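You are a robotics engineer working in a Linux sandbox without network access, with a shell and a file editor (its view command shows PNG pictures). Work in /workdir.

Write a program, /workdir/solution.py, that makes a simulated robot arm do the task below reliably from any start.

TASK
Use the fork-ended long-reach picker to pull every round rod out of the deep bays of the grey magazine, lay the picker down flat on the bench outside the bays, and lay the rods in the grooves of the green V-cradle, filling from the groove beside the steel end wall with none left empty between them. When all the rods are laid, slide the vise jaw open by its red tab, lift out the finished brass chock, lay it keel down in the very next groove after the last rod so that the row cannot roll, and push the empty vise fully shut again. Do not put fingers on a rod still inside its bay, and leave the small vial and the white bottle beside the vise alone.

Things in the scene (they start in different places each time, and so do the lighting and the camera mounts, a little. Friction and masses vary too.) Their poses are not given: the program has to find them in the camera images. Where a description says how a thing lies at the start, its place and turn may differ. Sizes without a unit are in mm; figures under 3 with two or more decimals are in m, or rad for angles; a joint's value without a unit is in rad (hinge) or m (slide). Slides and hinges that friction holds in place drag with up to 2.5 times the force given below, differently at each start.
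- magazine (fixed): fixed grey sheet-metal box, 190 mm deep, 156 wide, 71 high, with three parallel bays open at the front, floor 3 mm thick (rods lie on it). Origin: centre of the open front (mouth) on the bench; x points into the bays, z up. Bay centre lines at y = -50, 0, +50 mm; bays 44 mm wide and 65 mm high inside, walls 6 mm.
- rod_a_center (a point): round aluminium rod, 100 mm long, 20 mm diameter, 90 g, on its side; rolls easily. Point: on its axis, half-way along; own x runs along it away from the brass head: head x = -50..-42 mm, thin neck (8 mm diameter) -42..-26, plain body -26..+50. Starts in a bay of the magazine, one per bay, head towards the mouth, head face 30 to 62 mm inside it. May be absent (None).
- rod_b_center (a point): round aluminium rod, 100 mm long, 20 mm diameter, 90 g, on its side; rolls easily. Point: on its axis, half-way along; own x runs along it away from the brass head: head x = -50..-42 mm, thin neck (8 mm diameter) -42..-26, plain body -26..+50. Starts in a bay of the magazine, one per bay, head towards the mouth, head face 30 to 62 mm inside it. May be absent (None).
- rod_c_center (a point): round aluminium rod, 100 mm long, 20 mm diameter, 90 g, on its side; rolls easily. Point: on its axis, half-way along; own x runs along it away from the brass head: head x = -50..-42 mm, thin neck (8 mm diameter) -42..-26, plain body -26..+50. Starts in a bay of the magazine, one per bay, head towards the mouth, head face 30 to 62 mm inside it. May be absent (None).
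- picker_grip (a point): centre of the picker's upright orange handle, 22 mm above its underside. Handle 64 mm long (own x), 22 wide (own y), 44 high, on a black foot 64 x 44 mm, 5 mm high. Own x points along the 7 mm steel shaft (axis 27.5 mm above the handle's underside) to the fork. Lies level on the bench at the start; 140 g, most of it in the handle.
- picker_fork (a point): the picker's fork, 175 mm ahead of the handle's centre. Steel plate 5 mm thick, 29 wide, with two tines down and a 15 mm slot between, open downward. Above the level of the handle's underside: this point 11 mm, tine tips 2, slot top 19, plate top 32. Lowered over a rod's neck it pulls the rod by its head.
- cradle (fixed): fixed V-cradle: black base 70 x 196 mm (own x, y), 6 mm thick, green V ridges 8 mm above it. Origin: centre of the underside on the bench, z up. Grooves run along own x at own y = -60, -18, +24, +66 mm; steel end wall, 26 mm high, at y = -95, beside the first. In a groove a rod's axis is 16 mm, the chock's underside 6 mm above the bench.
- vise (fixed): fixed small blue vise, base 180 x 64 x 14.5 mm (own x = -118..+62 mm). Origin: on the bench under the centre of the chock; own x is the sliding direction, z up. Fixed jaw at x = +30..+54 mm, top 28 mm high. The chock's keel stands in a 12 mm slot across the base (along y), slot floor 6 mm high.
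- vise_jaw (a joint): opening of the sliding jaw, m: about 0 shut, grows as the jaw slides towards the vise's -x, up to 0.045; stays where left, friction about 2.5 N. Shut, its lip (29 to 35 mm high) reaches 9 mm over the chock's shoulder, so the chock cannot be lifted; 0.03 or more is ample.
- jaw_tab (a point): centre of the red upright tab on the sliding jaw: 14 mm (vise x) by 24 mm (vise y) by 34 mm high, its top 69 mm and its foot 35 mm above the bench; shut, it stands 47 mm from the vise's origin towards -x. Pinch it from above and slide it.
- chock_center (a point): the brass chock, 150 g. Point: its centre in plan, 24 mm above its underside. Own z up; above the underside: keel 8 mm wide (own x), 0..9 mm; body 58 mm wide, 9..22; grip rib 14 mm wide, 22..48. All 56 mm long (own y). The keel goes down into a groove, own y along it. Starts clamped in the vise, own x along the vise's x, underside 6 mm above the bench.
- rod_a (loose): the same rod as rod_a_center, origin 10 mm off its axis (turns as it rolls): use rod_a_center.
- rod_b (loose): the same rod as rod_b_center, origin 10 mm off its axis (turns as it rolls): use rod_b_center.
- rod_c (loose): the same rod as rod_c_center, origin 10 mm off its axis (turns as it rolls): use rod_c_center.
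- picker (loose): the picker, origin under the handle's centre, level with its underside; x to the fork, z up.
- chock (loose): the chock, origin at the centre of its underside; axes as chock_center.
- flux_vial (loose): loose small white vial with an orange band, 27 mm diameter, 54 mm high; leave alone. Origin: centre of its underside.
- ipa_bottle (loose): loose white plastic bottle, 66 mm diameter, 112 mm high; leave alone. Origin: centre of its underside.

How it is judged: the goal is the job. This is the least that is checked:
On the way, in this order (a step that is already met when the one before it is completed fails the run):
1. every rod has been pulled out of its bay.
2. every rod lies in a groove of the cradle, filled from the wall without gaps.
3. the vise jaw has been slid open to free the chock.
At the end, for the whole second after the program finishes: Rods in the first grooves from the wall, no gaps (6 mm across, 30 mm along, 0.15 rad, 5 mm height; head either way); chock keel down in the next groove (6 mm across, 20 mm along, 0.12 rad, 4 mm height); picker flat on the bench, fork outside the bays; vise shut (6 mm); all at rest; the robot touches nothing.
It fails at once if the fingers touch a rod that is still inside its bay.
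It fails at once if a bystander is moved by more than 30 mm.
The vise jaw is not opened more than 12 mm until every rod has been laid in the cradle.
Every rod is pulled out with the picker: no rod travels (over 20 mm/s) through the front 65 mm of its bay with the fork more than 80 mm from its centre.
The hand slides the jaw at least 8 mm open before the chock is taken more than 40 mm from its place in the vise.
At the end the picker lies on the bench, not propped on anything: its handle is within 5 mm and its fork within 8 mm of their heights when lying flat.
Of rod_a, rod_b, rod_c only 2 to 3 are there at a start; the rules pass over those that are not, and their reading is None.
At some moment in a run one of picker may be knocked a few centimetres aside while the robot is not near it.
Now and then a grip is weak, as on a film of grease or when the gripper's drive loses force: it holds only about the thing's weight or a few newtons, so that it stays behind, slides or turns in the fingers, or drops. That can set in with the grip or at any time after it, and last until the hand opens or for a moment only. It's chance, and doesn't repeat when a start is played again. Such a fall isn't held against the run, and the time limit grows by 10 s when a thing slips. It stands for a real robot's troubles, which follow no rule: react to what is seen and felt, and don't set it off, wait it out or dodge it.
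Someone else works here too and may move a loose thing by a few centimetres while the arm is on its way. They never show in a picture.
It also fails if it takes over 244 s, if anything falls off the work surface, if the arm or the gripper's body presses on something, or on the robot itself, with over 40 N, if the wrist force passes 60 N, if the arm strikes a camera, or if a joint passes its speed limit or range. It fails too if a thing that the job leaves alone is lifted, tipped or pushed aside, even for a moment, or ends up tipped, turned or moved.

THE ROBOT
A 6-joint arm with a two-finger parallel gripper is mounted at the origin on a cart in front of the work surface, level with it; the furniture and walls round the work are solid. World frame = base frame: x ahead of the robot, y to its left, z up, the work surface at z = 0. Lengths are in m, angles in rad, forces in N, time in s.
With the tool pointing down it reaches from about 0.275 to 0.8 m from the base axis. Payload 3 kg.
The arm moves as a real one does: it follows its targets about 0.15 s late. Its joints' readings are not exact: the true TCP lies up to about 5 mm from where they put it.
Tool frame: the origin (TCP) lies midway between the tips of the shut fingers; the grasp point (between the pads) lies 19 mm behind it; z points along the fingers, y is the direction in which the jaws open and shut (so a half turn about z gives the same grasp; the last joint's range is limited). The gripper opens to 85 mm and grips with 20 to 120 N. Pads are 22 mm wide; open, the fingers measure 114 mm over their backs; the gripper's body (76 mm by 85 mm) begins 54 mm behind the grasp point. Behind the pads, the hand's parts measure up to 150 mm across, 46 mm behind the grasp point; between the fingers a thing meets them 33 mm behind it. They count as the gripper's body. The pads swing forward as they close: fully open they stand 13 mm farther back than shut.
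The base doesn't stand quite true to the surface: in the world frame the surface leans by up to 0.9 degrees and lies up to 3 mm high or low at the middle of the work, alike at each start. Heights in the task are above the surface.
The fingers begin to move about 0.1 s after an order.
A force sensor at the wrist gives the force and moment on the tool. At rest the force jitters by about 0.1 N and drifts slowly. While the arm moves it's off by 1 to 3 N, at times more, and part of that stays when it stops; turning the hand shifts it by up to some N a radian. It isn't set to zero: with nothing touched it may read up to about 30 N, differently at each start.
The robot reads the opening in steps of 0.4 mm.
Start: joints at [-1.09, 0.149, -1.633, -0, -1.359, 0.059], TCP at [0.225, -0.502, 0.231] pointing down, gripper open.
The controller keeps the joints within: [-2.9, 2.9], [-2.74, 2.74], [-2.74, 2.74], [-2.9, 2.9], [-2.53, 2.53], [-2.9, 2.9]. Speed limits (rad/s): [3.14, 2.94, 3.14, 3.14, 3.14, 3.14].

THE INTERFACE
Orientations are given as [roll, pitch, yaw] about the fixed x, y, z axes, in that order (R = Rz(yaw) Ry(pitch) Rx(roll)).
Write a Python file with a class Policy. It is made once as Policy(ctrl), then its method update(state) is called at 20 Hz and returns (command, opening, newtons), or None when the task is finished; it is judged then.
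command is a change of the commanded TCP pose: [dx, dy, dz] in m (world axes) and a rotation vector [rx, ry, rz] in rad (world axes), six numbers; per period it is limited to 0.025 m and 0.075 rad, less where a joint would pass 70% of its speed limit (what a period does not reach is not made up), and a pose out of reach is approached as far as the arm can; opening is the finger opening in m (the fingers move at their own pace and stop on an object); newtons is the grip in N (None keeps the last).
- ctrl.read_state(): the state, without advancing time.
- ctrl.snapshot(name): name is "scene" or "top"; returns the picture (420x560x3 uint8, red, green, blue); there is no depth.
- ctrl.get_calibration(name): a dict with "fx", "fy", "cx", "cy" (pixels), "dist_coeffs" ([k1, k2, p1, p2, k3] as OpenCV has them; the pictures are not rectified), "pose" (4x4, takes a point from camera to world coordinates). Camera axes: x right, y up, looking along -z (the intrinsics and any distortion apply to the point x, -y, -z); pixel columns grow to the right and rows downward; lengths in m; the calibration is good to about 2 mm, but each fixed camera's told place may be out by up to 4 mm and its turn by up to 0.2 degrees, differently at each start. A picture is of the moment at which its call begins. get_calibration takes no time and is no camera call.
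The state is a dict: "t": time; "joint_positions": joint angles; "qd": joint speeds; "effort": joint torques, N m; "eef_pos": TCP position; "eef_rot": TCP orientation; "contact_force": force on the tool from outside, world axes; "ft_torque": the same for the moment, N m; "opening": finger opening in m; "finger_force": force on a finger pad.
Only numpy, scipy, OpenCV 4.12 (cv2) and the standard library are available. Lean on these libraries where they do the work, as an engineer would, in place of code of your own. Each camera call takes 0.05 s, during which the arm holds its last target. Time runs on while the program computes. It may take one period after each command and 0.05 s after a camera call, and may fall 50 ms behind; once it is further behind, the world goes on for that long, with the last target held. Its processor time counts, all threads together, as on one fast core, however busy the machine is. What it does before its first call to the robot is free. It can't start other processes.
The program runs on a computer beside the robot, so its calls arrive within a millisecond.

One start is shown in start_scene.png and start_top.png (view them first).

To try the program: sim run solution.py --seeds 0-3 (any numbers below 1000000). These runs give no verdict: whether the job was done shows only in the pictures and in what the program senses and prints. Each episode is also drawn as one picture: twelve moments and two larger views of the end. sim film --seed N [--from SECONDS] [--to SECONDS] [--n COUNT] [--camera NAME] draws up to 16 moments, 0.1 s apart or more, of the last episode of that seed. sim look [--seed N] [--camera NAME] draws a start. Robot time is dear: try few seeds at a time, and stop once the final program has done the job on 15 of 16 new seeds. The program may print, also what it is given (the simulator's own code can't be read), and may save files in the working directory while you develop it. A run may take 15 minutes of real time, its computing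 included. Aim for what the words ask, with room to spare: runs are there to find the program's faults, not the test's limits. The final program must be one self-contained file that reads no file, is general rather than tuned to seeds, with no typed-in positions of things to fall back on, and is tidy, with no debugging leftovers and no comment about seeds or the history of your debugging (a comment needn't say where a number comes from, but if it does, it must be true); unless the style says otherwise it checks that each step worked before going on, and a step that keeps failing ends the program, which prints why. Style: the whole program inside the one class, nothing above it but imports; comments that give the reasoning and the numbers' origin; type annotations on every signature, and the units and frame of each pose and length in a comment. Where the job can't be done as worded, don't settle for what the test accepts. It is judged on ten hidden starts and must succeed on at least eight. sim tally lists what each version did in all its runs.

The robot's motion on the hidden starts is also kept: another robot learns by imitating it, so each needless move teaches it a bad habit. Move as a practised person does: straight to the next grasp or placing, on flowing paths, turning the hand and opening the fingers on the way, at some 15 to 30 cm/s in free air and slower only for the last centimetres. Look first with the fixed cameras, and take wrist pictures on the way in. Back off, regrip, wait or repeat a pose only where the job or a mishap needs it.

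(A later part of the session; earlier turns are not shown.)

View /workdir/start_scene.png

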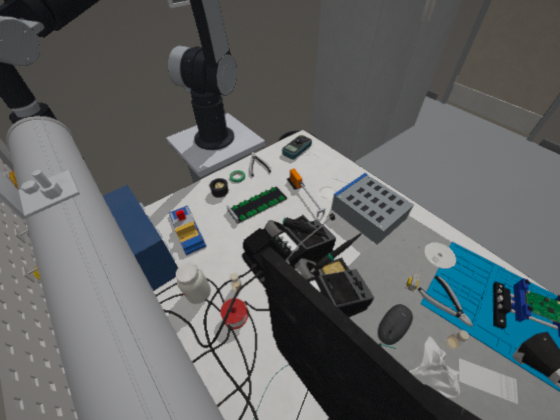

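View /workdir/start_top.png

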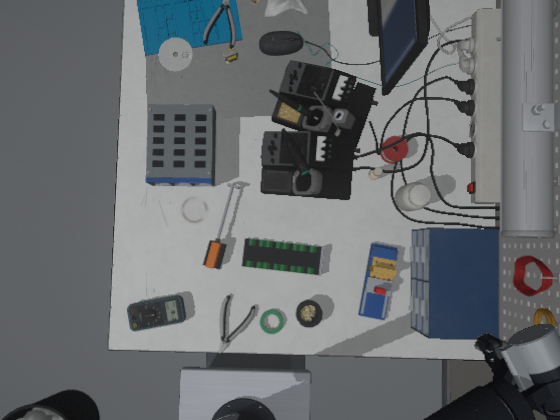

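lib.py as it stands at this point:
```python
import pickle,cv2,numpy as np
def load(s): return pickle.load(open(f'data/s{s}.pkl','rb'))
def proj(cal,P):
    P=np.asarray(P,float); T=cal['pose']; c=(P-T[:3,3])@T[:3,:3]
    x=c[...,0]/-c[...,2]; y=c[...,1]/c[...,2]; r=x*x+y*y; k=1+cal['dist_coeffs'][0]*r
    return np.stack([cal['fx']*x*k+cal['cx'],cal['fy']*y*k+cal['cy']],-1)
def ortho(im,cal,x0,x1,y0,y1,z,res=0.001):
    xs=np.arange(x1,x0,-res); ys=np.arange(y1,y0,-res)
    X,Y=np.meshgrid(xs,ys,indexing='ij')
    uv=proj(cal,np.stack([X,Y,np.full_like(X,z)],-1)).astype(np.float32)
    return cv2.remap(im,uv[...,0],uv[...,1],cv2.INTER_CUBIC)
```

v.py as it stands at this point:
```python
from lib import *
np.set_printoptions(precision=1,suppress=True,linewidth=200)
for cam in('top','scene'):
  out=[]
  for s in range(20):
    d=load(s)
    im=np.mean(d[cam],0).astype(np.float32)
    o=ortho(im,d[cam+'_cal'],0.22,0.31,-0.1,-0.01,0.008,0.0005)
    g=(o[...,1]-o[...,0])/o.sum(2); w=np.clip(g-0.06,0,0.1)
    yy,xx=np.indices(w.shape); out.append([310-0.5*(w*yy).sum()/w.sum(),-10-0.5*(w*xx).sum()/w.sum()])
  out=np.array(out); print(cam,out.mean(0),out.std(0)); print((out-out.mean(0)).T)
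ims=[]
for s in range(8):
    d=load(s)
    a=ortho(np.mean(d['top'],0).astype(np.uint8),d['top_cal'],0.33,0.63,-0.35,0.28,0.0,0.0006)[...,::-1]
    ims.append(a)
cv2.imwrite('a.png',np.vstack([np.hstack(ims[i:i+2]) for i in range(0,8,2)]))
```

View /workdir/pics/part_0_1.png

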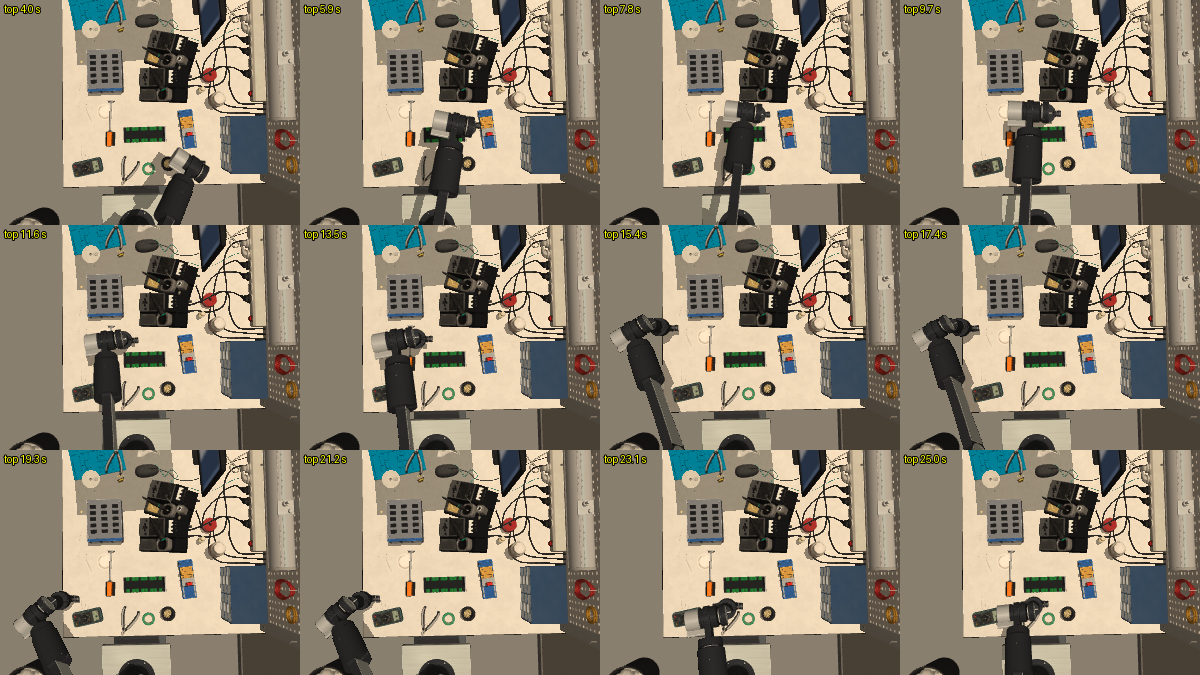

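```bash
cd /workdir; cat > v.py <<'E'
from lib import *
def plan(im,cal,pose,xr,yr,z,res=0.00025):
    xs=np.arange(xr[1],xr[0],-res); ys=np.arange(yr[1],yr[0],-res); X,Y=np.meshgrid(xs,ys,indexing='ij')
    c,s=np.cos(pose[2]),np.sin(pose[2]); Xw=pose[0]+c*X-s*Y; Yw=pose[1]+s*X+c*Y
    uv=proj(cal,np.stack([Xw,Yw,z+0.0083-0.0145*Xw],-1)).astype(np.float32)
    return cv2.remap(im,uv[...,0],uv[...,1],cv2.INTER_CUBIC)
def blob(im,cal,z,f,thr,xr,yr,close=0):
    o=plan(im,cal,(0,0,0),xr,yr,z,0.001); m=(f(o)>thr).astype(np.uint8)
    if close: m2=cv2.morphologyEx(m,cv2.MORPH_CLOSE,np.ones((close,close)))
    else: m2=m
    n,l,st,c=cv2.connectedComponentsWithStats(m2); k=1+st[1:,4].argmax(); r,cc=np.nonzero((l==k)&(m>0))
    P=np.c_[xr[1]-r*.001,yr[1]-cc*.001]; w,v=np.linalg.eigh(np.cov(P.T)); a=np.arctan(v[1,1]/v[0,1]); return P.mean(0),a
M=[];C=[];V=[];K=[]
for s in range(20):
    d=load(s); im=np.mean(d['top'],0).astype(np.float32); cal=d['top_cal']
    p,a=blob(im,cal,0.071,lambda o:o[...,2]-o[...,0],45,(0.55,0.75),(0,0.35)); a=a%np.pi-np.pi/2
    M.append(plan(im,cal,(*p,a),(-0.03,0.21),(-0.1,0.1),0.071)); print('mag',p.round(3),round(a,3),end=' ')
    p,a=blob(im,cal,0.01,lambda o:o[...,1]-o[...,0]/2-o[...,2]/2,25,(0.33,0.55),(-0.2,0.15),45); a=a%np.pi-np.pi/2
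    C.append(plan(im,cal,(*p,a),(-0.05,0.05),(-0.12,0.12),0.01));print('cr',p.round(3),round(a,3),end=' ')
    p,a=blob(im,cal,0.02,lambda o:np.abs(o[...,2]-o[...,0]),35,(0.28,0.56),(-0.37,-0.15),25)
    V.append(plan(im,cal,(*p,a),(-0.12,0.12),(-0.05,0.05),0.02));print('vi',p.round(3),round(a,3),end=' ')
    p,a=blob(im,cal,0.044,lambda o:o[...,0]-o[...,2],70,(0.33,0.56),(0.05,0.3))
    K.append(plan(im,cal,(*p,a),(-0.05,0.19),(-0.04,0.04),0.044));print('pk',p.round(3),round(a,3))
out=np.hstack([np.mean(M,0)[:960],np.rot90(np.mean(C,0))[:960],np.mean(V,0)[:960],np.mean(K,0)[:960]])
cv2.imwrite('a.png',out[...,::-1]*1.3)
m=np.mean(M,0).mean(2)
def edges(p,x0):
    t=(np.percentile(p,10)+np.percentile(p,90))/2; return (x0-0.25*(np.nonzero(np.diff(p>t))[0]+.5)).round(1)
print(edges(m[:,390:410].mean(1),210)); print(edges(m[420:440].mean(0),100))
b=np.mean(M,0); b=b[...,2]-b[...,0]; p=b[:,300:500].mean(1); print(210-0.25*np.nonzero(np.diff(p>p.max()/2))[0]); p=b[830:850].mean(0); print(100-0.25*np.nonzero(np.diff(p>p.max()/2))[0])
c=np.mean(C,0); g=c[...,1]-c[...,0]/2-c[...,2]/2; print(edges(g[80:100].mean(0),120), edges(g[:,460:500].mean(1),50)); print(edges(c[190:210].mean((0,2)),120))
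E
python3 v.py
```

View /workdir/a.png

```text
mag [0.638 0.148] -0.149 cr [ 0.421 -0.12 ] 0.165 vi [ 0.424 -0.321] -0.093 pk [0.427 0.101] 0.353
mag [0.633 0.133] 0.019 cr [ 0.427 -0.037] 0.01 vi [ 0.456 -0.238] 0.106 pk [0.412 0.119] -0.052
mag [0.629 0.118] -0.135 cr [ 0.466 -0.057] 0.003 vi [ 0.432 -0.23 ] 0.037 pk [0.43  0.115] 0.394
mag [0.657 0.108] -0.043 cr [ 0.448 -0.104] -0.017 vi [ 0.434 -0.277] -0.044 pk [0.435 0.068] -0.088
mag [0.65  0.201] -0.101 cr [ 0.449 -0.074] -0.071 vi [ 0.439 -0.324] -0.108 pk [0.421 0.169] 0.37
mag [0.667 0.144] -0.139 cr [ 0.474 -0.088] 0.001 vi [ 0.442 -0.279] 0.074 pk [0.403 0.192] 0.255
mag [0.632 0.125] -0.081 cr [ 0.436 -0.063] -0.088 vi [ 0.418 -0.298] 0.051 pk [0.4   0.133] -0.264
mag [0.661 0.135] -0.009 cr [ 0.433 -0.067] -0.016 vi [ 0.382 -0.294] -0.191 pk [0.426 0.086] -0.001
mag [0.657 0.171] -0.108 cr [ 0.415 -0.117] 0.136 vi [ 0.395 -0.321] -0.279 pk [0.436 0.096] -0.378
mag [0.661 0.117] -0.01 cr [ 0.484 -0.059] 0.052 vi [ 0.444 -0.278] -0.033 pk [0.448 0.085] 0.099
mag [0.675 0.146] -0.125 cr [ 0.457 -0.058] -0.045 vi [ 0.395 -0.264] -0.104 pk [0.419 0.155] -0.192
mag [0.634 0.111] -0.144 cr [ 0.425 -0.096] 0.076 vi [ 0.45  -0.269] 0.018 pk [0.442 0.062] -0.018
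mag [0.632 0.234] -0.12 cr [ 0.457 -0.056] 0.038 vi [ 0.45  -0.284] 0.071 pk [0.433 0.182] 0.526
mag [0.67  0.147] -0.104 cr [ 0.435 -0.037] 0.028 vi [ 0.447 -0.235] -0.016 pk [0.436 0.126] -0.116
mag [0.672 0.108] 0.006 cr [ 0.437 -0.056] -0.081 vi [ 0.417 -0.249] 0.147 pk [0.408 0.123] 0.012
mag [0.681 0.092] -0.085 cr [ 0.445 -0.059] -0.014 vi [ 0.408 -0.239] 0.002 pk [0.452 0.148] 0.082
mag [0.66  0.203] -0.141 cr [ 0.425 -0.077] 0.016 vi [ 0.385 -0.289] -0.076 pk [0.429 0.175] 0.168
mag [0.636 0.151] -0.088 cr [ 0.498 -0.059] 0.059 vi [ 0.421 -0.239] 0.053 pk [0.423 0.218] -0.088
mag [0.652 0.155] -0.134 cr [ 0.47  -0.089] -0.025 vi [ 0.419 -0.287] -0.084 pk [0.432 0.06 ] 0.094
mag [0.616 0.193] -0.138 cr [ 0.45  -0.119] 0.002 vi [ 0.424 -0.29 ] -0.002 pk [0.415 0.112] 0.188
[159.1 142.6 131.1 114.9 103.1  86.6  74.9  58.9  46.9  30.9  -4.9  -5.9]
[ 64.1  36.6  13.9 -13.4 -36.4 -63.4 -76.9 -86.1]
[ 6.  -5.5]
[ 77.75 -78.  ]
[ 83.4  67.1  58.1  25.4  16.4 -16.6 -25.4 -58.4 -67.4 -83.6] [ 34.6  19.1 -18.4 -34.4]
[ 94.4 -96.4]
[ WARN:0@4.120] global loadsave.cpp:1063 imwrite_ Unsupported depth image for selected encoder is fallbacked to CV_8U.
```

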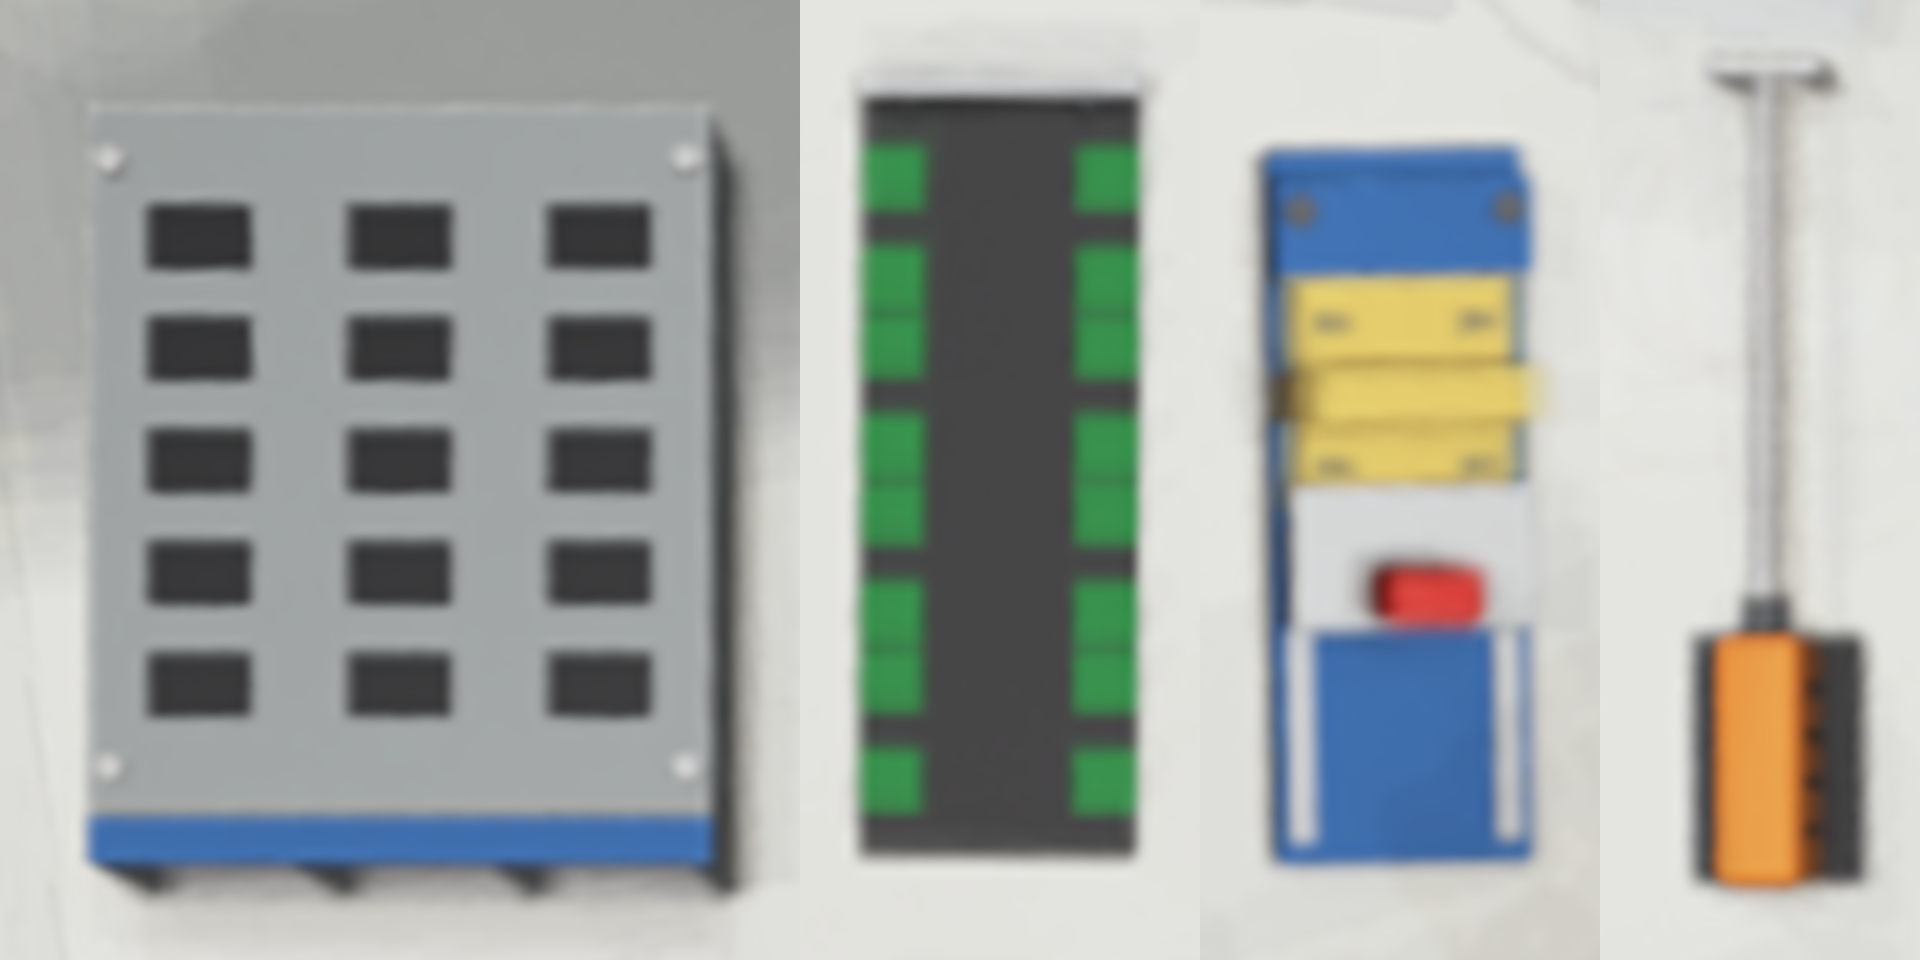

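```bash
cd /workdir; cat > per.py <<'E'
import numpy as np, cv2, itertools, time
from scipy.optimize import least_squares, approx_fprime
from scipy.spatial.transform import Rotation
from scipy import ndimage
def frame(x,y,z,yaw=0.,pitch=0.):
    T=np.eye(4); T[:3,:3]=Rotation.from_euler('ZY',[yaw,pitch]).as_matrix(); T[:3,3]=x,y,z; return T
def put(T,P): return np.asarray(P)@T[:3,:3].T+T[:3,3]
def box(x0,x1,y0,y1,z0,z1): return np.array(list(itertools.product((x0,x1),(y0,y1),(z0,z1))))/1e3
def block(x0,x1,y0,y1,z0,z1,m): return [(box(x0,x1,y0,y1,z0,z1),m),(box(x0,x1,y0,y1,z1,z1),m+1)]
MAG=[(box(0,12,-78,78,71,71),0)][:0]+[(box(x-8,x+8,y-13.5,y+13.5,71,71),1) for x in range(45,158,28) for y in(-50,0,50)]
def ridge(x,g,s): return np.array([(x+a,g+s*b,z) for a in(-8,8) for b,z in((4.5,6),(21,6),(21,14),(20,14))])/1e3
CRADLE=block(-35,35,-98,98,0,6,1)+block(-35,35,-98,-92,0,26,5)[:0]+[(ridge(x,g,s),3+(s>0)) for x in(-27,27) for g in(66,24,-18,-60) for s in(1,-1)]+block(-35,35,-98,-92,0,26,5)
PICKER=block(-32,32,-22,22,0,5,1)+block(-32,32,-11,11,5,44,3)
CHOCK=block(-29,29,-28,28,9,22,1)+block(-7,7,-28,28,22,48,3)
VISE=block(-118,62,-32,32,0,14.5,1)+block(30,54,-32,32,14.5,28,1)+block(-29,29,-28,28,15,28,3)+block(-56,-20,-30,30,14.5,35,5)+block(-7,7,-28,28,28,54,3)+block(-54,-40,-12,12,35,69,7)
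class View:
    def __init__(s,im,cal,B,white=None):
        s.cal=cal; s.T=np.linalg.inv(cal['pose'])@B; s.im=im.astype(np.float32)
        s.im/=np.median(s.plan(np.eye(4),(0.3,0.6),(-0.2,0.3),0,0.005).reshape(-1,3),0)
    def px(s,P):
        c=put(s.T,P); xy=c[...,:2]/c[...,2:]*[-1,1]; k=s.cal
        return xy*(1+k['dist_coeffs'][0]*(xy**2).sum(-1,keepdims=True))*[k['fx'],k['fy']]+[k['cx'],k['cy']]
    def plan(s,T,xr,yr,z,res):
        X,Y=np.meshgrid(np.arange(*xr,res),np.arange(*yr,res),indexing='ij')
        return cv2.remap(s.im,s.px(put(T,np.dstack([X,Y,np.full_like(X,z)]))).astype(np.float32),None,cv2.INTER_LINEAR)
def fit(v,model,pose,luma,dbg=None):
    pts=np.array([m[0] for m in model]); mats=[m[1] for m in model]; n=max(mats)+1
    def uv(p): return v.px(put(frame(p[0],p[1],0,p[2]),pts))
    q=uv(pose).reshape(-1,2); lo=np.floor(q.min(0)).astype(int)-5; hi=np.ceil(q.max(0)).astype(int)+6; w,h=hi-lo
    idx=np.kron(np.arange(w*h).reshape(h,w)*n,np.ones((4,4),int))
    def cover(p):
        L=np.zeros((h*4,w*4),np.uint8)
        for c,m in zip(np.int32(((uv(p)-lo)*4+1.5)*16),mats): cv2.fillConvexPoly(L,cv2.convexHull(c),m,shift=4)
        return cv2.GaussianBlur(np.bincount((idx+L).ravel(),minlength=w*h*n).reshape(h,w,n).astype(np.float32)/16,(5,5),0.8)
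    im=cv2.GaussianBlur(v.im[lo[1]:hi[1],lo[0]:hi[0]],(3,3),0.5); im=im-(1-luma)*im.mean(2,keepdims=True)
    mask=cv2.dilate(np.uint8(cover(pose)[...,0]<0.5),np.ones((5,5)))>0; obs=im[mask]
    def res(d):
        A=cover(pose+d*[1e-3,1e-3,0.01])[mask]
        return (A@np.linalg.solve(A.T@A+1e-3*np.eye(n),A.T@obs)-obs).ravel()
    def jac(d): return np.array([(res(d+e)-res(d-e))/1.4 for e in np.eye(3)*0.7]).T
    r=least_squares(res,np.zeros(3),jac,loss='soft_l1',f_scale=0.05,max_nfev=8,x_scale=5,ftol=3e-3)
    return pose+r.x*[1e-3,1e-3,0.01],1-np.var(r.fun)/np.var(obs-obs.mean(0))
def blob(v,z,f,thr,xr,yr,close=0):
    o=v.plan(np.eye(4),xr,yr,z,0.002); m=(f(o)>thr).astype(np.uint8)
    m2=cv2.morphologyEx(m,cv2.MORPH_CLOSE,np.ones((close,close))) if close else m
    n,l,st,c=cv2.connectedComponentsWithStats(m2); k=1+st[1:,4].argmax(); r,cc=np.nonzero((l==k)&(m>0))
    P=np.c_[xr[0]+r*.002,yr[0]+cc*.002]; w,v=np.linalg.eigh(np.cov(P.T)); a=np.arctan(v[1,1]/v[0,1]); return P.mean(0),a
if __name__=='__main__':
    from lib import load
    np.set_printoptions(precision=2,suppress=True,linewidth=200); cv2.setNumThreads(1)
    B=frame(0,0,0.0083,0,0.0145); D=[]; S=[]
    for s in range(20):
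        d=load(s); t=View(d['top'][0],d['top_cal'],B); sc=View(d['scene'][0],d['scene_cal'],B)
        p,a=blob(t,0.071,lambda o:o[...,2]-o[...,0],.25,(0.55,0.75),(0,0.35)); a=a%np.pi-np.pi/2; g=[(MAG,np.r_[p-[.006,0],a],1)]
        p,a=blob(t,0.01,lambda o:o[...,1]-o[...,0]/2-o[...,2]/2,.12,(0.33,0.55),(-0.2,0.15),23); a=a%np.pi-np.pi/2; g+=[(CRADLE,np.r_[p-[0,.003],a],.3)]
        p,a=blob(t,0.02,lambda o:np.abs(o[...,2]-o[...,0]),.2,(0.28,0.56),(-0.37,-0.15),13); g+=[(VISE,np.r_[p+.025*np.array([np.cos(a),np.sin(a)]),a],.2)]
        p,a=blob(t,0.044,lambda o:o[...,0]-o[...,2],.35,(0.33,0.56),(0.05,0.3)); g+=[(PICKER,np.r_[p,a],.3)]
        row=[];sr=[]
        for m,p,l in g:
            p1,q1=fit(t,m,p,l); t0=time.process_time(); p1,q1=fit(t,m,p1,l); t0=time.process_time()-t0
            p2,q2=fit(sc,m,p1,l); p2,q2=fit(sc,m,p2,l); row.append((p2-p1)*1e3); sr+=[q1,q2,t0*1e3]
        D.append(row); print(s,np.ravel(row).round(1),np.array(sr))
    D=np.array(D); print(D.mean(0)); print((D-D[:,1:2]).std(0)); print(D.std(0))
E
OMP_NUM_THREADS=1 python3 per.py
```

```text
0 [ -7.1   6.1   0.8  -8.8   2.5   2.   -9.    0.9 -15.   -6.4   4.4 -12. ] [ 0.97  0.97 19.1   0.98  0.96 27.73  0.89  0.83 16.06  0.96  0.96 10.23]
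1 [  4.5  -5.9   4.6   6.3  -6.6   2.9   5.   -6.7 -10.5   8.7  -9.2 -45.4] [ 0.97  0.98 18.32  0.98  0.95 18.43  0.9   0.84 18.53  0.96  0.93 13.51]
2 [ -5.5   0.9   1.7  -2.1  -0.4   3.4  -2.7  -0.3 -23.5  -0.2  -1.6 -15.3] [ 0.96  0.9  19.73  0.94  0.92 22.02  0.91  0.85 15.75  0.93  0.94 16.19]
3 [  0.6   1.2  -0.3   2.3   1.6   0.7   1.2   2.2  -0.6   5.6  -2.  -52.8] [ 0.95  0.96 21.7   0.97  0.94 26.09  0.9   0.86 15.56  0.95  0.94  7.33]
4 [  1.4   0.1   3.9   1.7  -2.1   3.9   2.1  -3.2   7.6   4.4  -4.  -19.8] [ 0.97  0.98 13.56  0.97  0.94 21.33  0.89  0.83 20.06  0.96  0.94  8.17]
5 [ -0.3   0.6   5.    0.2  -2.8  28.    0.4  -5.6   1.6   0.4  -3.2 -34.2] [ 0.97  0.98 14.41  0.98  0.78 14.93  0.85  0.87 22.49  0.95  0.96 14.46]
6 [ -0.5   2.8  -1.3  -0.1   1.7  -3.8  -0.7   1.7  -6.3   2.9  -0.6 -31.5] [ 0.97  0.98 18.29  0.99  0.96 16.42  0.91  0.87 15.1   0.96  0.92  9.98]
7 [ 3.6  0.3  3.2  5.  -0.6 -3.3  5.7 -0.3 -0.9  8.5 -3.6  8.8] [ 0.96  0.98 13.66  0.97  0.95 16.12  0.9   0.85 17.1   0.95  0.95  8.35]
8 [ -2.4   0.3  -3.7  -3.    0.7  -4.3  -3.4   0.7  -5.8   1.   -2.1 -23. ] [ 0.97  0.98 14.19  0.98  0.95 23.67  0.89  0.83 22.75  0.96  0.94 12.28]
9 [ -9.    2.5   5.4  -7.9   0.9  12.6  -8.4   0.1  -6.7  -5.6  -0.6 -21.4] [ 0.96  0.98 13.98  0.98  0.83 27.26  0.9   0.84 17.99  0.94  0.95  7.51]
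10 [ -0.6   4.6  -0.4  -1.1   2.    1.1  -1.9   0.2   3.2   1.1   1.  -62.4] [ 0.97  0.98 13.91  0.98  0.96 22.77  0.89  0.84 17.25  0.96  0.95 14.27]
11 [  1.2   1.    1.2   2.1  -0.3  -0.   -0.9  -0.9   2.1   2.7  -1.4 -26.5] [ 0.97  0.96 23.22  0.95  0.95 19.43  0.88  0.85 26.09  0.95  0.92  8.15]
12 [ 0.3 -4.6  0.7  2.  -4.9  0.9  1.6 -5.  -7.6  5.5 -7.7 -6.4] [ 0.97  0.97 13.55  0.98  0.88 19.53  0.88  0.87 17.6   0.95  0.95 13.25]
13 [ -4.3   2.   -0.1  -3.    1.1   4.7  -4.    1.2  -6.5  -0.8  -0.9 -72.6] [ 0.96  0.98 13.    0.98  0.95 22.27  0.91  0.86 22.01  0.96  0.94 11.37]
14 [  0.4  -2.1   1.4   0.6  -3.3  -0.6   1.6  -5.1  -4.9   2.   -5.1 -44.3] [ 0.96  0.97 13.7   0.98  0.95 16.46  0.85  0.8  17.27  0.94  0.92  8.13]
15 [  3.2   0.4   5.5   3.5  -0.9   0.3   1.   -1.7 -24.5   5.7  -2.4 -39.9] [ 0.97  0.94 13.56  0.98  0.95 16.49  0.92  0.87 19.79  0.94  0.95  8.41]
16 [  1.1  -2.4  -3.    1.5  -3.    0.1   0.4  -2.9 -13.3   5.3  -5.3 -43.3] [ 0.97  0.98 12.65  0.98  0.94 21.39  0.88  0.81 21.57  0.94  0.94  8.86]
17 [  4.7   5.9  -2.9   6.7   5.1  16.2   4.5   6.  -17.3   9.7   2.5 -92.7] [ 0.97  0.98 13.67  0.98  0.62 15.63  0.87  0.86 20.32  0.95  0.95 11.73]
18 [  1.8  -4.9  -1.6   2.1  -5.6  -3.3   1.9  -5.8  -8.9   5.8  -6.7 -24.6] [ 0.97  0.98 18.88  0.98  0.94 23.52  0.91  0.87 21.88  0.96  0.94  7.66]
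19 [ -5.5  -5.2  -1.1  -6.2  -6.2  -1.5  -6.9  -6.2   4.2  -3.5  -7.9 -26.8] [ 0.97  0.98 15.29  0.97  0.95 15.2   0.87  0.82 16.83  0.95  0.95 12.21]
[[ -0.62   0.18   0.96]
 [  0.08  -1.05   3.  ]
 [ -0.63  -1.52  -6.67]
 [  2.64  -2.81 -34.31]]
[[ 1.13  1.03  7.03]
 [ 0.    0.    0.  ]
 [ 0.97  0.9  11.45]
 [ 0.97  1.15 26.35]]
[[ 3.76  3.4   2.8 ]
 [ 4.18  3.1   7.57]
 [ 4.04  3.33  8.61]
 [ 4.38  3.41 22.99]]
/workdir/per.py:47: RuntimeWarning: divide by zero encountered in scalar divide
  P=np.c_[xr[0]+r*.002,yr[0]+cc*.002]; w,v=np.linalg.eigh(np.cov(P.T)); a=np.arctan(v[1,1]/v[0,1]); return P.mean(0),a
```

```bash
cd /workdir; cat > core.py <<'E'
import itertools
from collections.abc import Callable, Generator
import cv2
import numpy as np
from scipy.optimize import least_squares
from scipy.spatial.transform import Rotation


class Policy:
    MAGAZINE = [(x - 8, x + 8, y - 13.5, y + 13.5, 71, 71, 0) for x in range(45, 158, 28) for y in (-50, 0, 50)]
    CRADLE = ([(-35, 35, -98, 98, 0, 6, 0)]
              + [(x - 8, x + 8, y - 8.25, y + 8.25, 6, 11, 1) for x in (-27, 27)
                 for y in (78.75, 53.25, 36.75, 11.25, -5.25, -30.75, -47.25, -72.75)]
              + [(-35, 35, -98, -92, 0, 26, 2)])
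    VISE = [(-118, 62, -32, 32, 0, 14.5, 0), (30, 54, -32, 32, 14.5, 28, 0), (-29, 29, -28, 28, 15, 28, 1),
            (-56, -20, -30, 30, 14.5, 35, 2), (-7, 7, -28, 28, 28, 54, 1), (-54, -40, -12, 12, 35, 69, 3)]
    PICKER = [(-32, 32, -22, 22, 0, 5, 0), (-32, 32, -11, 11, 5, 44, 1)]

    @staticmethod
    def _frame(x, y, z=0., yaw=0., pitch=0.):
        T = np.eye(4)
        T[:3, :3] = Rotation.from_euler("ZY", [yaw, pitch]).as_matrix()
        T[:3, 3] = x, y, z
        return T

    @staticmethod
    def _put(T, P):
        return np.asarray(P) @ T[:3, :3].T + T[:3, 3]

    def _plane(self, p):
        return self._frame(p[0], p[1], 0, p[2])

    def _look(self, name):
        cal = self.ctrl.get_calibration(name)
        v = dict(cal, image=self.ctrl.snapshot(name).astype(np.float32),
                 to_camera=np.linalg.inv(cal["pose"]) @ self.bench @ self._frame(*self.shift[name]))
        v["image"] /= np.median(self._plan(v, np.eye(4), (0.3, 0.6, -0.2, 0.3), 0, 0.01).reshape(-1, 3), axis=0)
        return v

    def _pixels(self, v, P):
        c = self._put(v["to_camera"], P)
        xy = c[..., :2] / c[..., 2:] * [-1, 1]
        return xy * (1 + v["dist_coeffs"][0] * (xy ** 2).sum(-1, keepdims=True)) * [v["fx"], v["fy"]] + [v["cx"], v["cy"]]

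    def _plan(self, v, T, area, z, step=0.002):
        X, Y = np.meshgrid(np.arange(*area[:2], step), np.arange(*area[2:], step), indexing="ij")
        uv = self._pixels(v, self._put(T, np.dstack([X, Y, np.full_like(X, z)])))
        return cv2.remap(v["image"], uv.astype(np.float32), None, cv2.INTER_LINEAR)

    def _fit(self, v, model, pose, luma=0.3):
        eye = self._put(np.linalg.inv(v["to_camera"] @ self._plane(pose)), np.zeros(3)) * 1e3
        faces, paints = [], []
        for *box, colour in model:
            for axis, side in itertools.product(range(3), range(2)):
                spans = np.reshape(box, (3, 2)).tolist()
                if (eye[axis] > spans[axis][side]) == side:
                    spans[axis] = [spans[axis][side]]
                    faces.append(np.array(list(itertools.product(*spans)))[[0, 1, 3, 2]] / 1e3)
                    paints.append(1 + 3 * colour + axis)
        faces, n = np.array(faces), max(paints) + 1
        uv = self._pixels(v, self._put(self._plane(pose), faces)).reshape(-1, 2)
        lo = np.floor(uv.min(0)).astype(int) - 5
        w, h = np.ceil(uv.max(0)).astype(int) + 6 - lo
        cell = (np.arange(w * h).reshape(h, w) * n).repeat(4, 0).repeat(4, 1)
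        unit = np.array([0.001, 0.001, 0.01])

        def cover(d):
            label = np.zeros(cell.shape, np.uint8)
            uv = self._pixels(v, self._put(self._plane(pose + d * unit), faces))
            for quad, paint in zip(np.int32(((uv - lo) * 4 + 1.5) * 16), paints):
                cv2.fillConvexPoly(label, quad, paint, shift=4)
            share = np.bincount((cell + label).ravel(), minlength=w * h * n).astype(np.float32) / 16
            return cv2.GaussianBlur(share.reshape(h, w, n), (5, 5), 0.8)

        near = cv2.dilate(np.uint8(cover(np.zeros(3))[..., 0] < 0.5), np.ones((5, 5))) > 0
        seen = cv2.GaussianBlur(v["image"][lo[1]:lo[1] + h, lo[0]:lo[0] + w], (3, 3), 0.5)[near]
        seen -= (1 - luma) * seen.mean(1, keepdims=True)

        def misfit(d):
            A = cover(d)[near]
            return (A @ np.linalg.solve(A.T @ A + 1e-3 * np.eye(n), A.T @ seen) - seen).ravel()

        def slope(d):
            return np.array([misfit(d + e) - misfit(d - e) for e in 0.7 * np.eye(3)]).T / 1.4

        r = least_squares(misfit, np.zeros(3), slope, loss="soft_l1", f_scale=0.05, max_nfev=8, x_scale=5, ftol=3e-3)
        return pose + r.x * unit, 1 - np.var(r.fun) / np.var(seen - seen.mean(0))

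    def _blob(self, v, z, weights, level, area, bridge=1):
        mask = np.uint8(self._plan(v, np.eye(4), area, z) @ np.float32(weights) > level)
        n, label, stats, _ = cv2.connectedComponentsWithStats(cv2.dilate(mask, np.ones((bridge, bridge))))
        P = np.argwhere((label == 1 + stats[1:, 4].argmax()) & (mask > 0)) * 0.002 + area[::2]
        c = np.cov(P.T)
        return P.mean(0), 0.5 * np.arctan2(2 * c[0, 1], c[0, 0] - c[1, 1])

    def _survey(self):
        top, scene = self._look("top"), self._look("scene")
        u = lambda a: np.array([np.cos(a), np.sin(a)])
        p, a = self._blob(top, 0.071, (-1, 0, 1), .25, (0.55, 0.75, 0, 0.35)); a = a % np.pi - np.pi / 2
        g = [(self.MAGAZINE, np.r_[p - .006 * u(a), a], 1)]
        p, a = self._blob(top, 0.01, (-.5, 1, -.5), .12, (0.33, 0.56, -0.25, 0.15), 23); a = a % np.pi - np.pi / 2
        g += [(self.CRADLE, np.r_[p - [0, .003], a], .3)]
        p, a = self._blob(top, 0.02, (-1, 0, 1), .15, (0.25, 0.56, -0.37, -0.15), 49)
        q, _ = self._blob(top, 0.069, (1, -1.3, 0), .25, (0.25, 0.56, -0.37, -0.15))
        g += [(self.VISE, np.r_[q + .047 * u(a), a], .2)]
        p, a = self._blob(top, 0.044, (1, 0, -1), .35, (0.33, 0.56, 0.0, 0.33))
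        g += [(self.PICKER, np.r_[p, a], .3)]
        A = []; B = []; Q = []
        for m, p, l in g:
            for _ in range(2): p, q1 = self._fit(top, m, p, l)
            A.append(p)
            for _ in range(2): p, q2 = self._fit(scene, m, p, l)
            B.append(p); Q += [q1, q2]
        return np.array(A), np.array(B), np.array(Q)
E
cat > t1.py <<'E'
from core import *
from lib import load
np.set_printoptions(precision=2,suppress=True,linewidth=200)
class C:
    def __init__(s,d): s.d=d
    def snapshot(s,n): return s.d[n][0]
    def get_calibration(s,n): return s.d[n+'_cal']
D=[]
for s in range(20):
    p=Policy(); p.ctrl=C(load(s)); p.bench=p._frame(0,0,.0083,0,.0145); p.shift={'top':(0,0),'scene':(0,0)}
    A,B,Q=p._survey(); D.append((B-A)*1e3); print(s,D[-1].ravel().round(1),Q)
D=np.array(D); print(D.mean(0)); print((D-D[:,:3].mean(1,keepdims=True)).std(0)); print(np.cov(D[:,:3,:2].mean(1).T))
E
OMP_NUM_THREADS=1 python3 t1.py
```

```text
0 [ -7.1   6.1   0.7  -7.    1.5   2.2  -9.3   0.5 -11.9  -6.2   4.7 -21.4] [0.97 0.97 0.98 0.98 0.89 0.86 0.96 0.96]
1 [  4.5  -5.7   2.9   8.2  -8.1   3.4   5.5  -7.2  -6.8   9.3  -8.7 -75.8] [0.97 0.98 0.98 0.96 0.92 0.84 0.97 0.95]
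2 [-5.5  1.   1.  -0.5 -1.8  4.3 -2.9 -0.5 -7.1  0.8 -1.   6.4] [0.96 0.9  0.94 0.95 0.92 0.86 0.94 0.95]
3 [  0.6   1.2  -0.5   4.1  -0.1  -4.5   1.1   1.1   5.8   5.8  -2.2 -44.1] [0.95 0.97 0.97 0.96 0.9  0.86 0.97 0.95]
4 [  1.3   0.    4.3   4.   -3.8   0.3   1.8  -3.7   9.9   5.5  -3.2 -13.5] [0.97 0.98 0.97 0.96 0.89 0.83 0.96 0.96]
5 [-0.2  0.5  5.4  1.9 -4.1 23.9  0.1 -5.8 -1.4  0.4 -2.7  3.6] [0.97 0.98 0.98 0.77 0.86 0.87 0.95 0.96]
6 [ -0.5   2.7  -0.6   1.4   0.7  -1.1  -1.1   1.2   2.9   2.2  -0.6 -17.4] [0.97 0.98 0.99 0.98 0.91 0.88 0.97 0.92]
7 [  3.6   0.3   3.4   6.9  -1.8  -1.    5.4  -0.1  -4.5   8.8  -3.3 -33.3] [0.96 0.98 0.97 0.97 0.9  0.85 0.95 0.96]
8 [ -2.4   0.1  -1.6  -1.1  -0.5  -3.2  -3.5   1.   -6.6   0.7  -2.1 -15.8] [0.97 0.98 0.99 0.97 0.89 0.85 0.97 0.94]
9 [ -9.    2.8   4.1  -5.9  -0.9  13.6  -9.   -0.9  -6.8  -4.4  -0.6 -10.3] [0.96 0.97 0.98 0.82 0.91 0.85 0.94 0.95]
10 [ -0.6   4.6  -0.5   0.4   1.4   0.4  -2.2  -0.5  -4.    0.9   1.1 -52.3] [0.97 0.98 0.98 0.98 0.89 0.84 0.97 0.96]
11 [  1.1   0.8   2.4   3.2  -1.7   2.9  -1.4  -1.8  17.    3.5  -1.1 -60.5] [0.97 0.96 0.95 0.97 0.88 0.87 0.95 0.93]
12 [ 0.3 -4.6 -0.4  4.3 -5.9  1.4  1.6 -5.1 -4.7  6.8 -6.9 -4. ] [0.97 0.97 0.98 0.89 0.89 0.87 0.96 0.96]
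13 [ -4.3   2.   -0.5  -1.1  -0.4   0.6  -3.8   0.6  -5.4  -0.6  -0.7 -40.8] [0.96 0.98 0.98 0.96 0.92 0.86 0.97 0.95]
14 [  0.4  -2.1   1.3   2.4  -4.5   0.7   1.3  -5.   -2.3   2.4  -5.1 -28.8] [0.96 0.97 0.98 0.97 0.85 0.8  0.96 0.93]
15 [  3.2   0.4   5.5   5.1  -2.6  -1.7   1.1  -2.5 -11.4   6.6  -1.7  -4. ] [0.97 0.94 0.98 0.97 0.93 0.89 0.94 0.96]
16 [ 1.1 -2.3 -3.4  3.5 -4.3 -1.7 -0.1 -3.4 -3.6  5.9 -4.6 11. ] [0.97 0.98 0.98 0.96 0.88 0.84 0.94 0.96]
17 [  4.7   5.9  -3.5   8.8   3.3  17.4   5.1   4.2  -5.2   9.7   2.5 -29.8] [0.97 0.98 0.98 0.63 0.89 0.86 0.96 0.95]
18 [ 1.8 -5.  -0.9  4.  -6.5 -2.1  2.  -5.9 -3.8  5.8 -6.7  2.6] [0.97 0.98 0.98 0.95 0.91 0.88 0.96 0.96]
19 [ -5.5  -5.3  -0.6  -4.4  -6.9  -3.3  -7.   -7.7   0.1  -2.6  -7.6 -27.2] [0.97 0.98 0.98 0.97 0.88 0.87 0.95 0.96]
[[ -0.63   0.18   0.92]
 [  1.9   -2.35   2.62]
 [ -0.76  -2.06  -2.5 ]
 [  3.07  -2.53 -22.78]]
[[ 0.81  0.94  3.14]
 [ 0.5   0.29  5.35]
 [ 0.65  0.93  5.43]
 [ 1.13  1.1  23.44]]
[[16.82 -2.67]
 [-2.67 10.2 ]]
```

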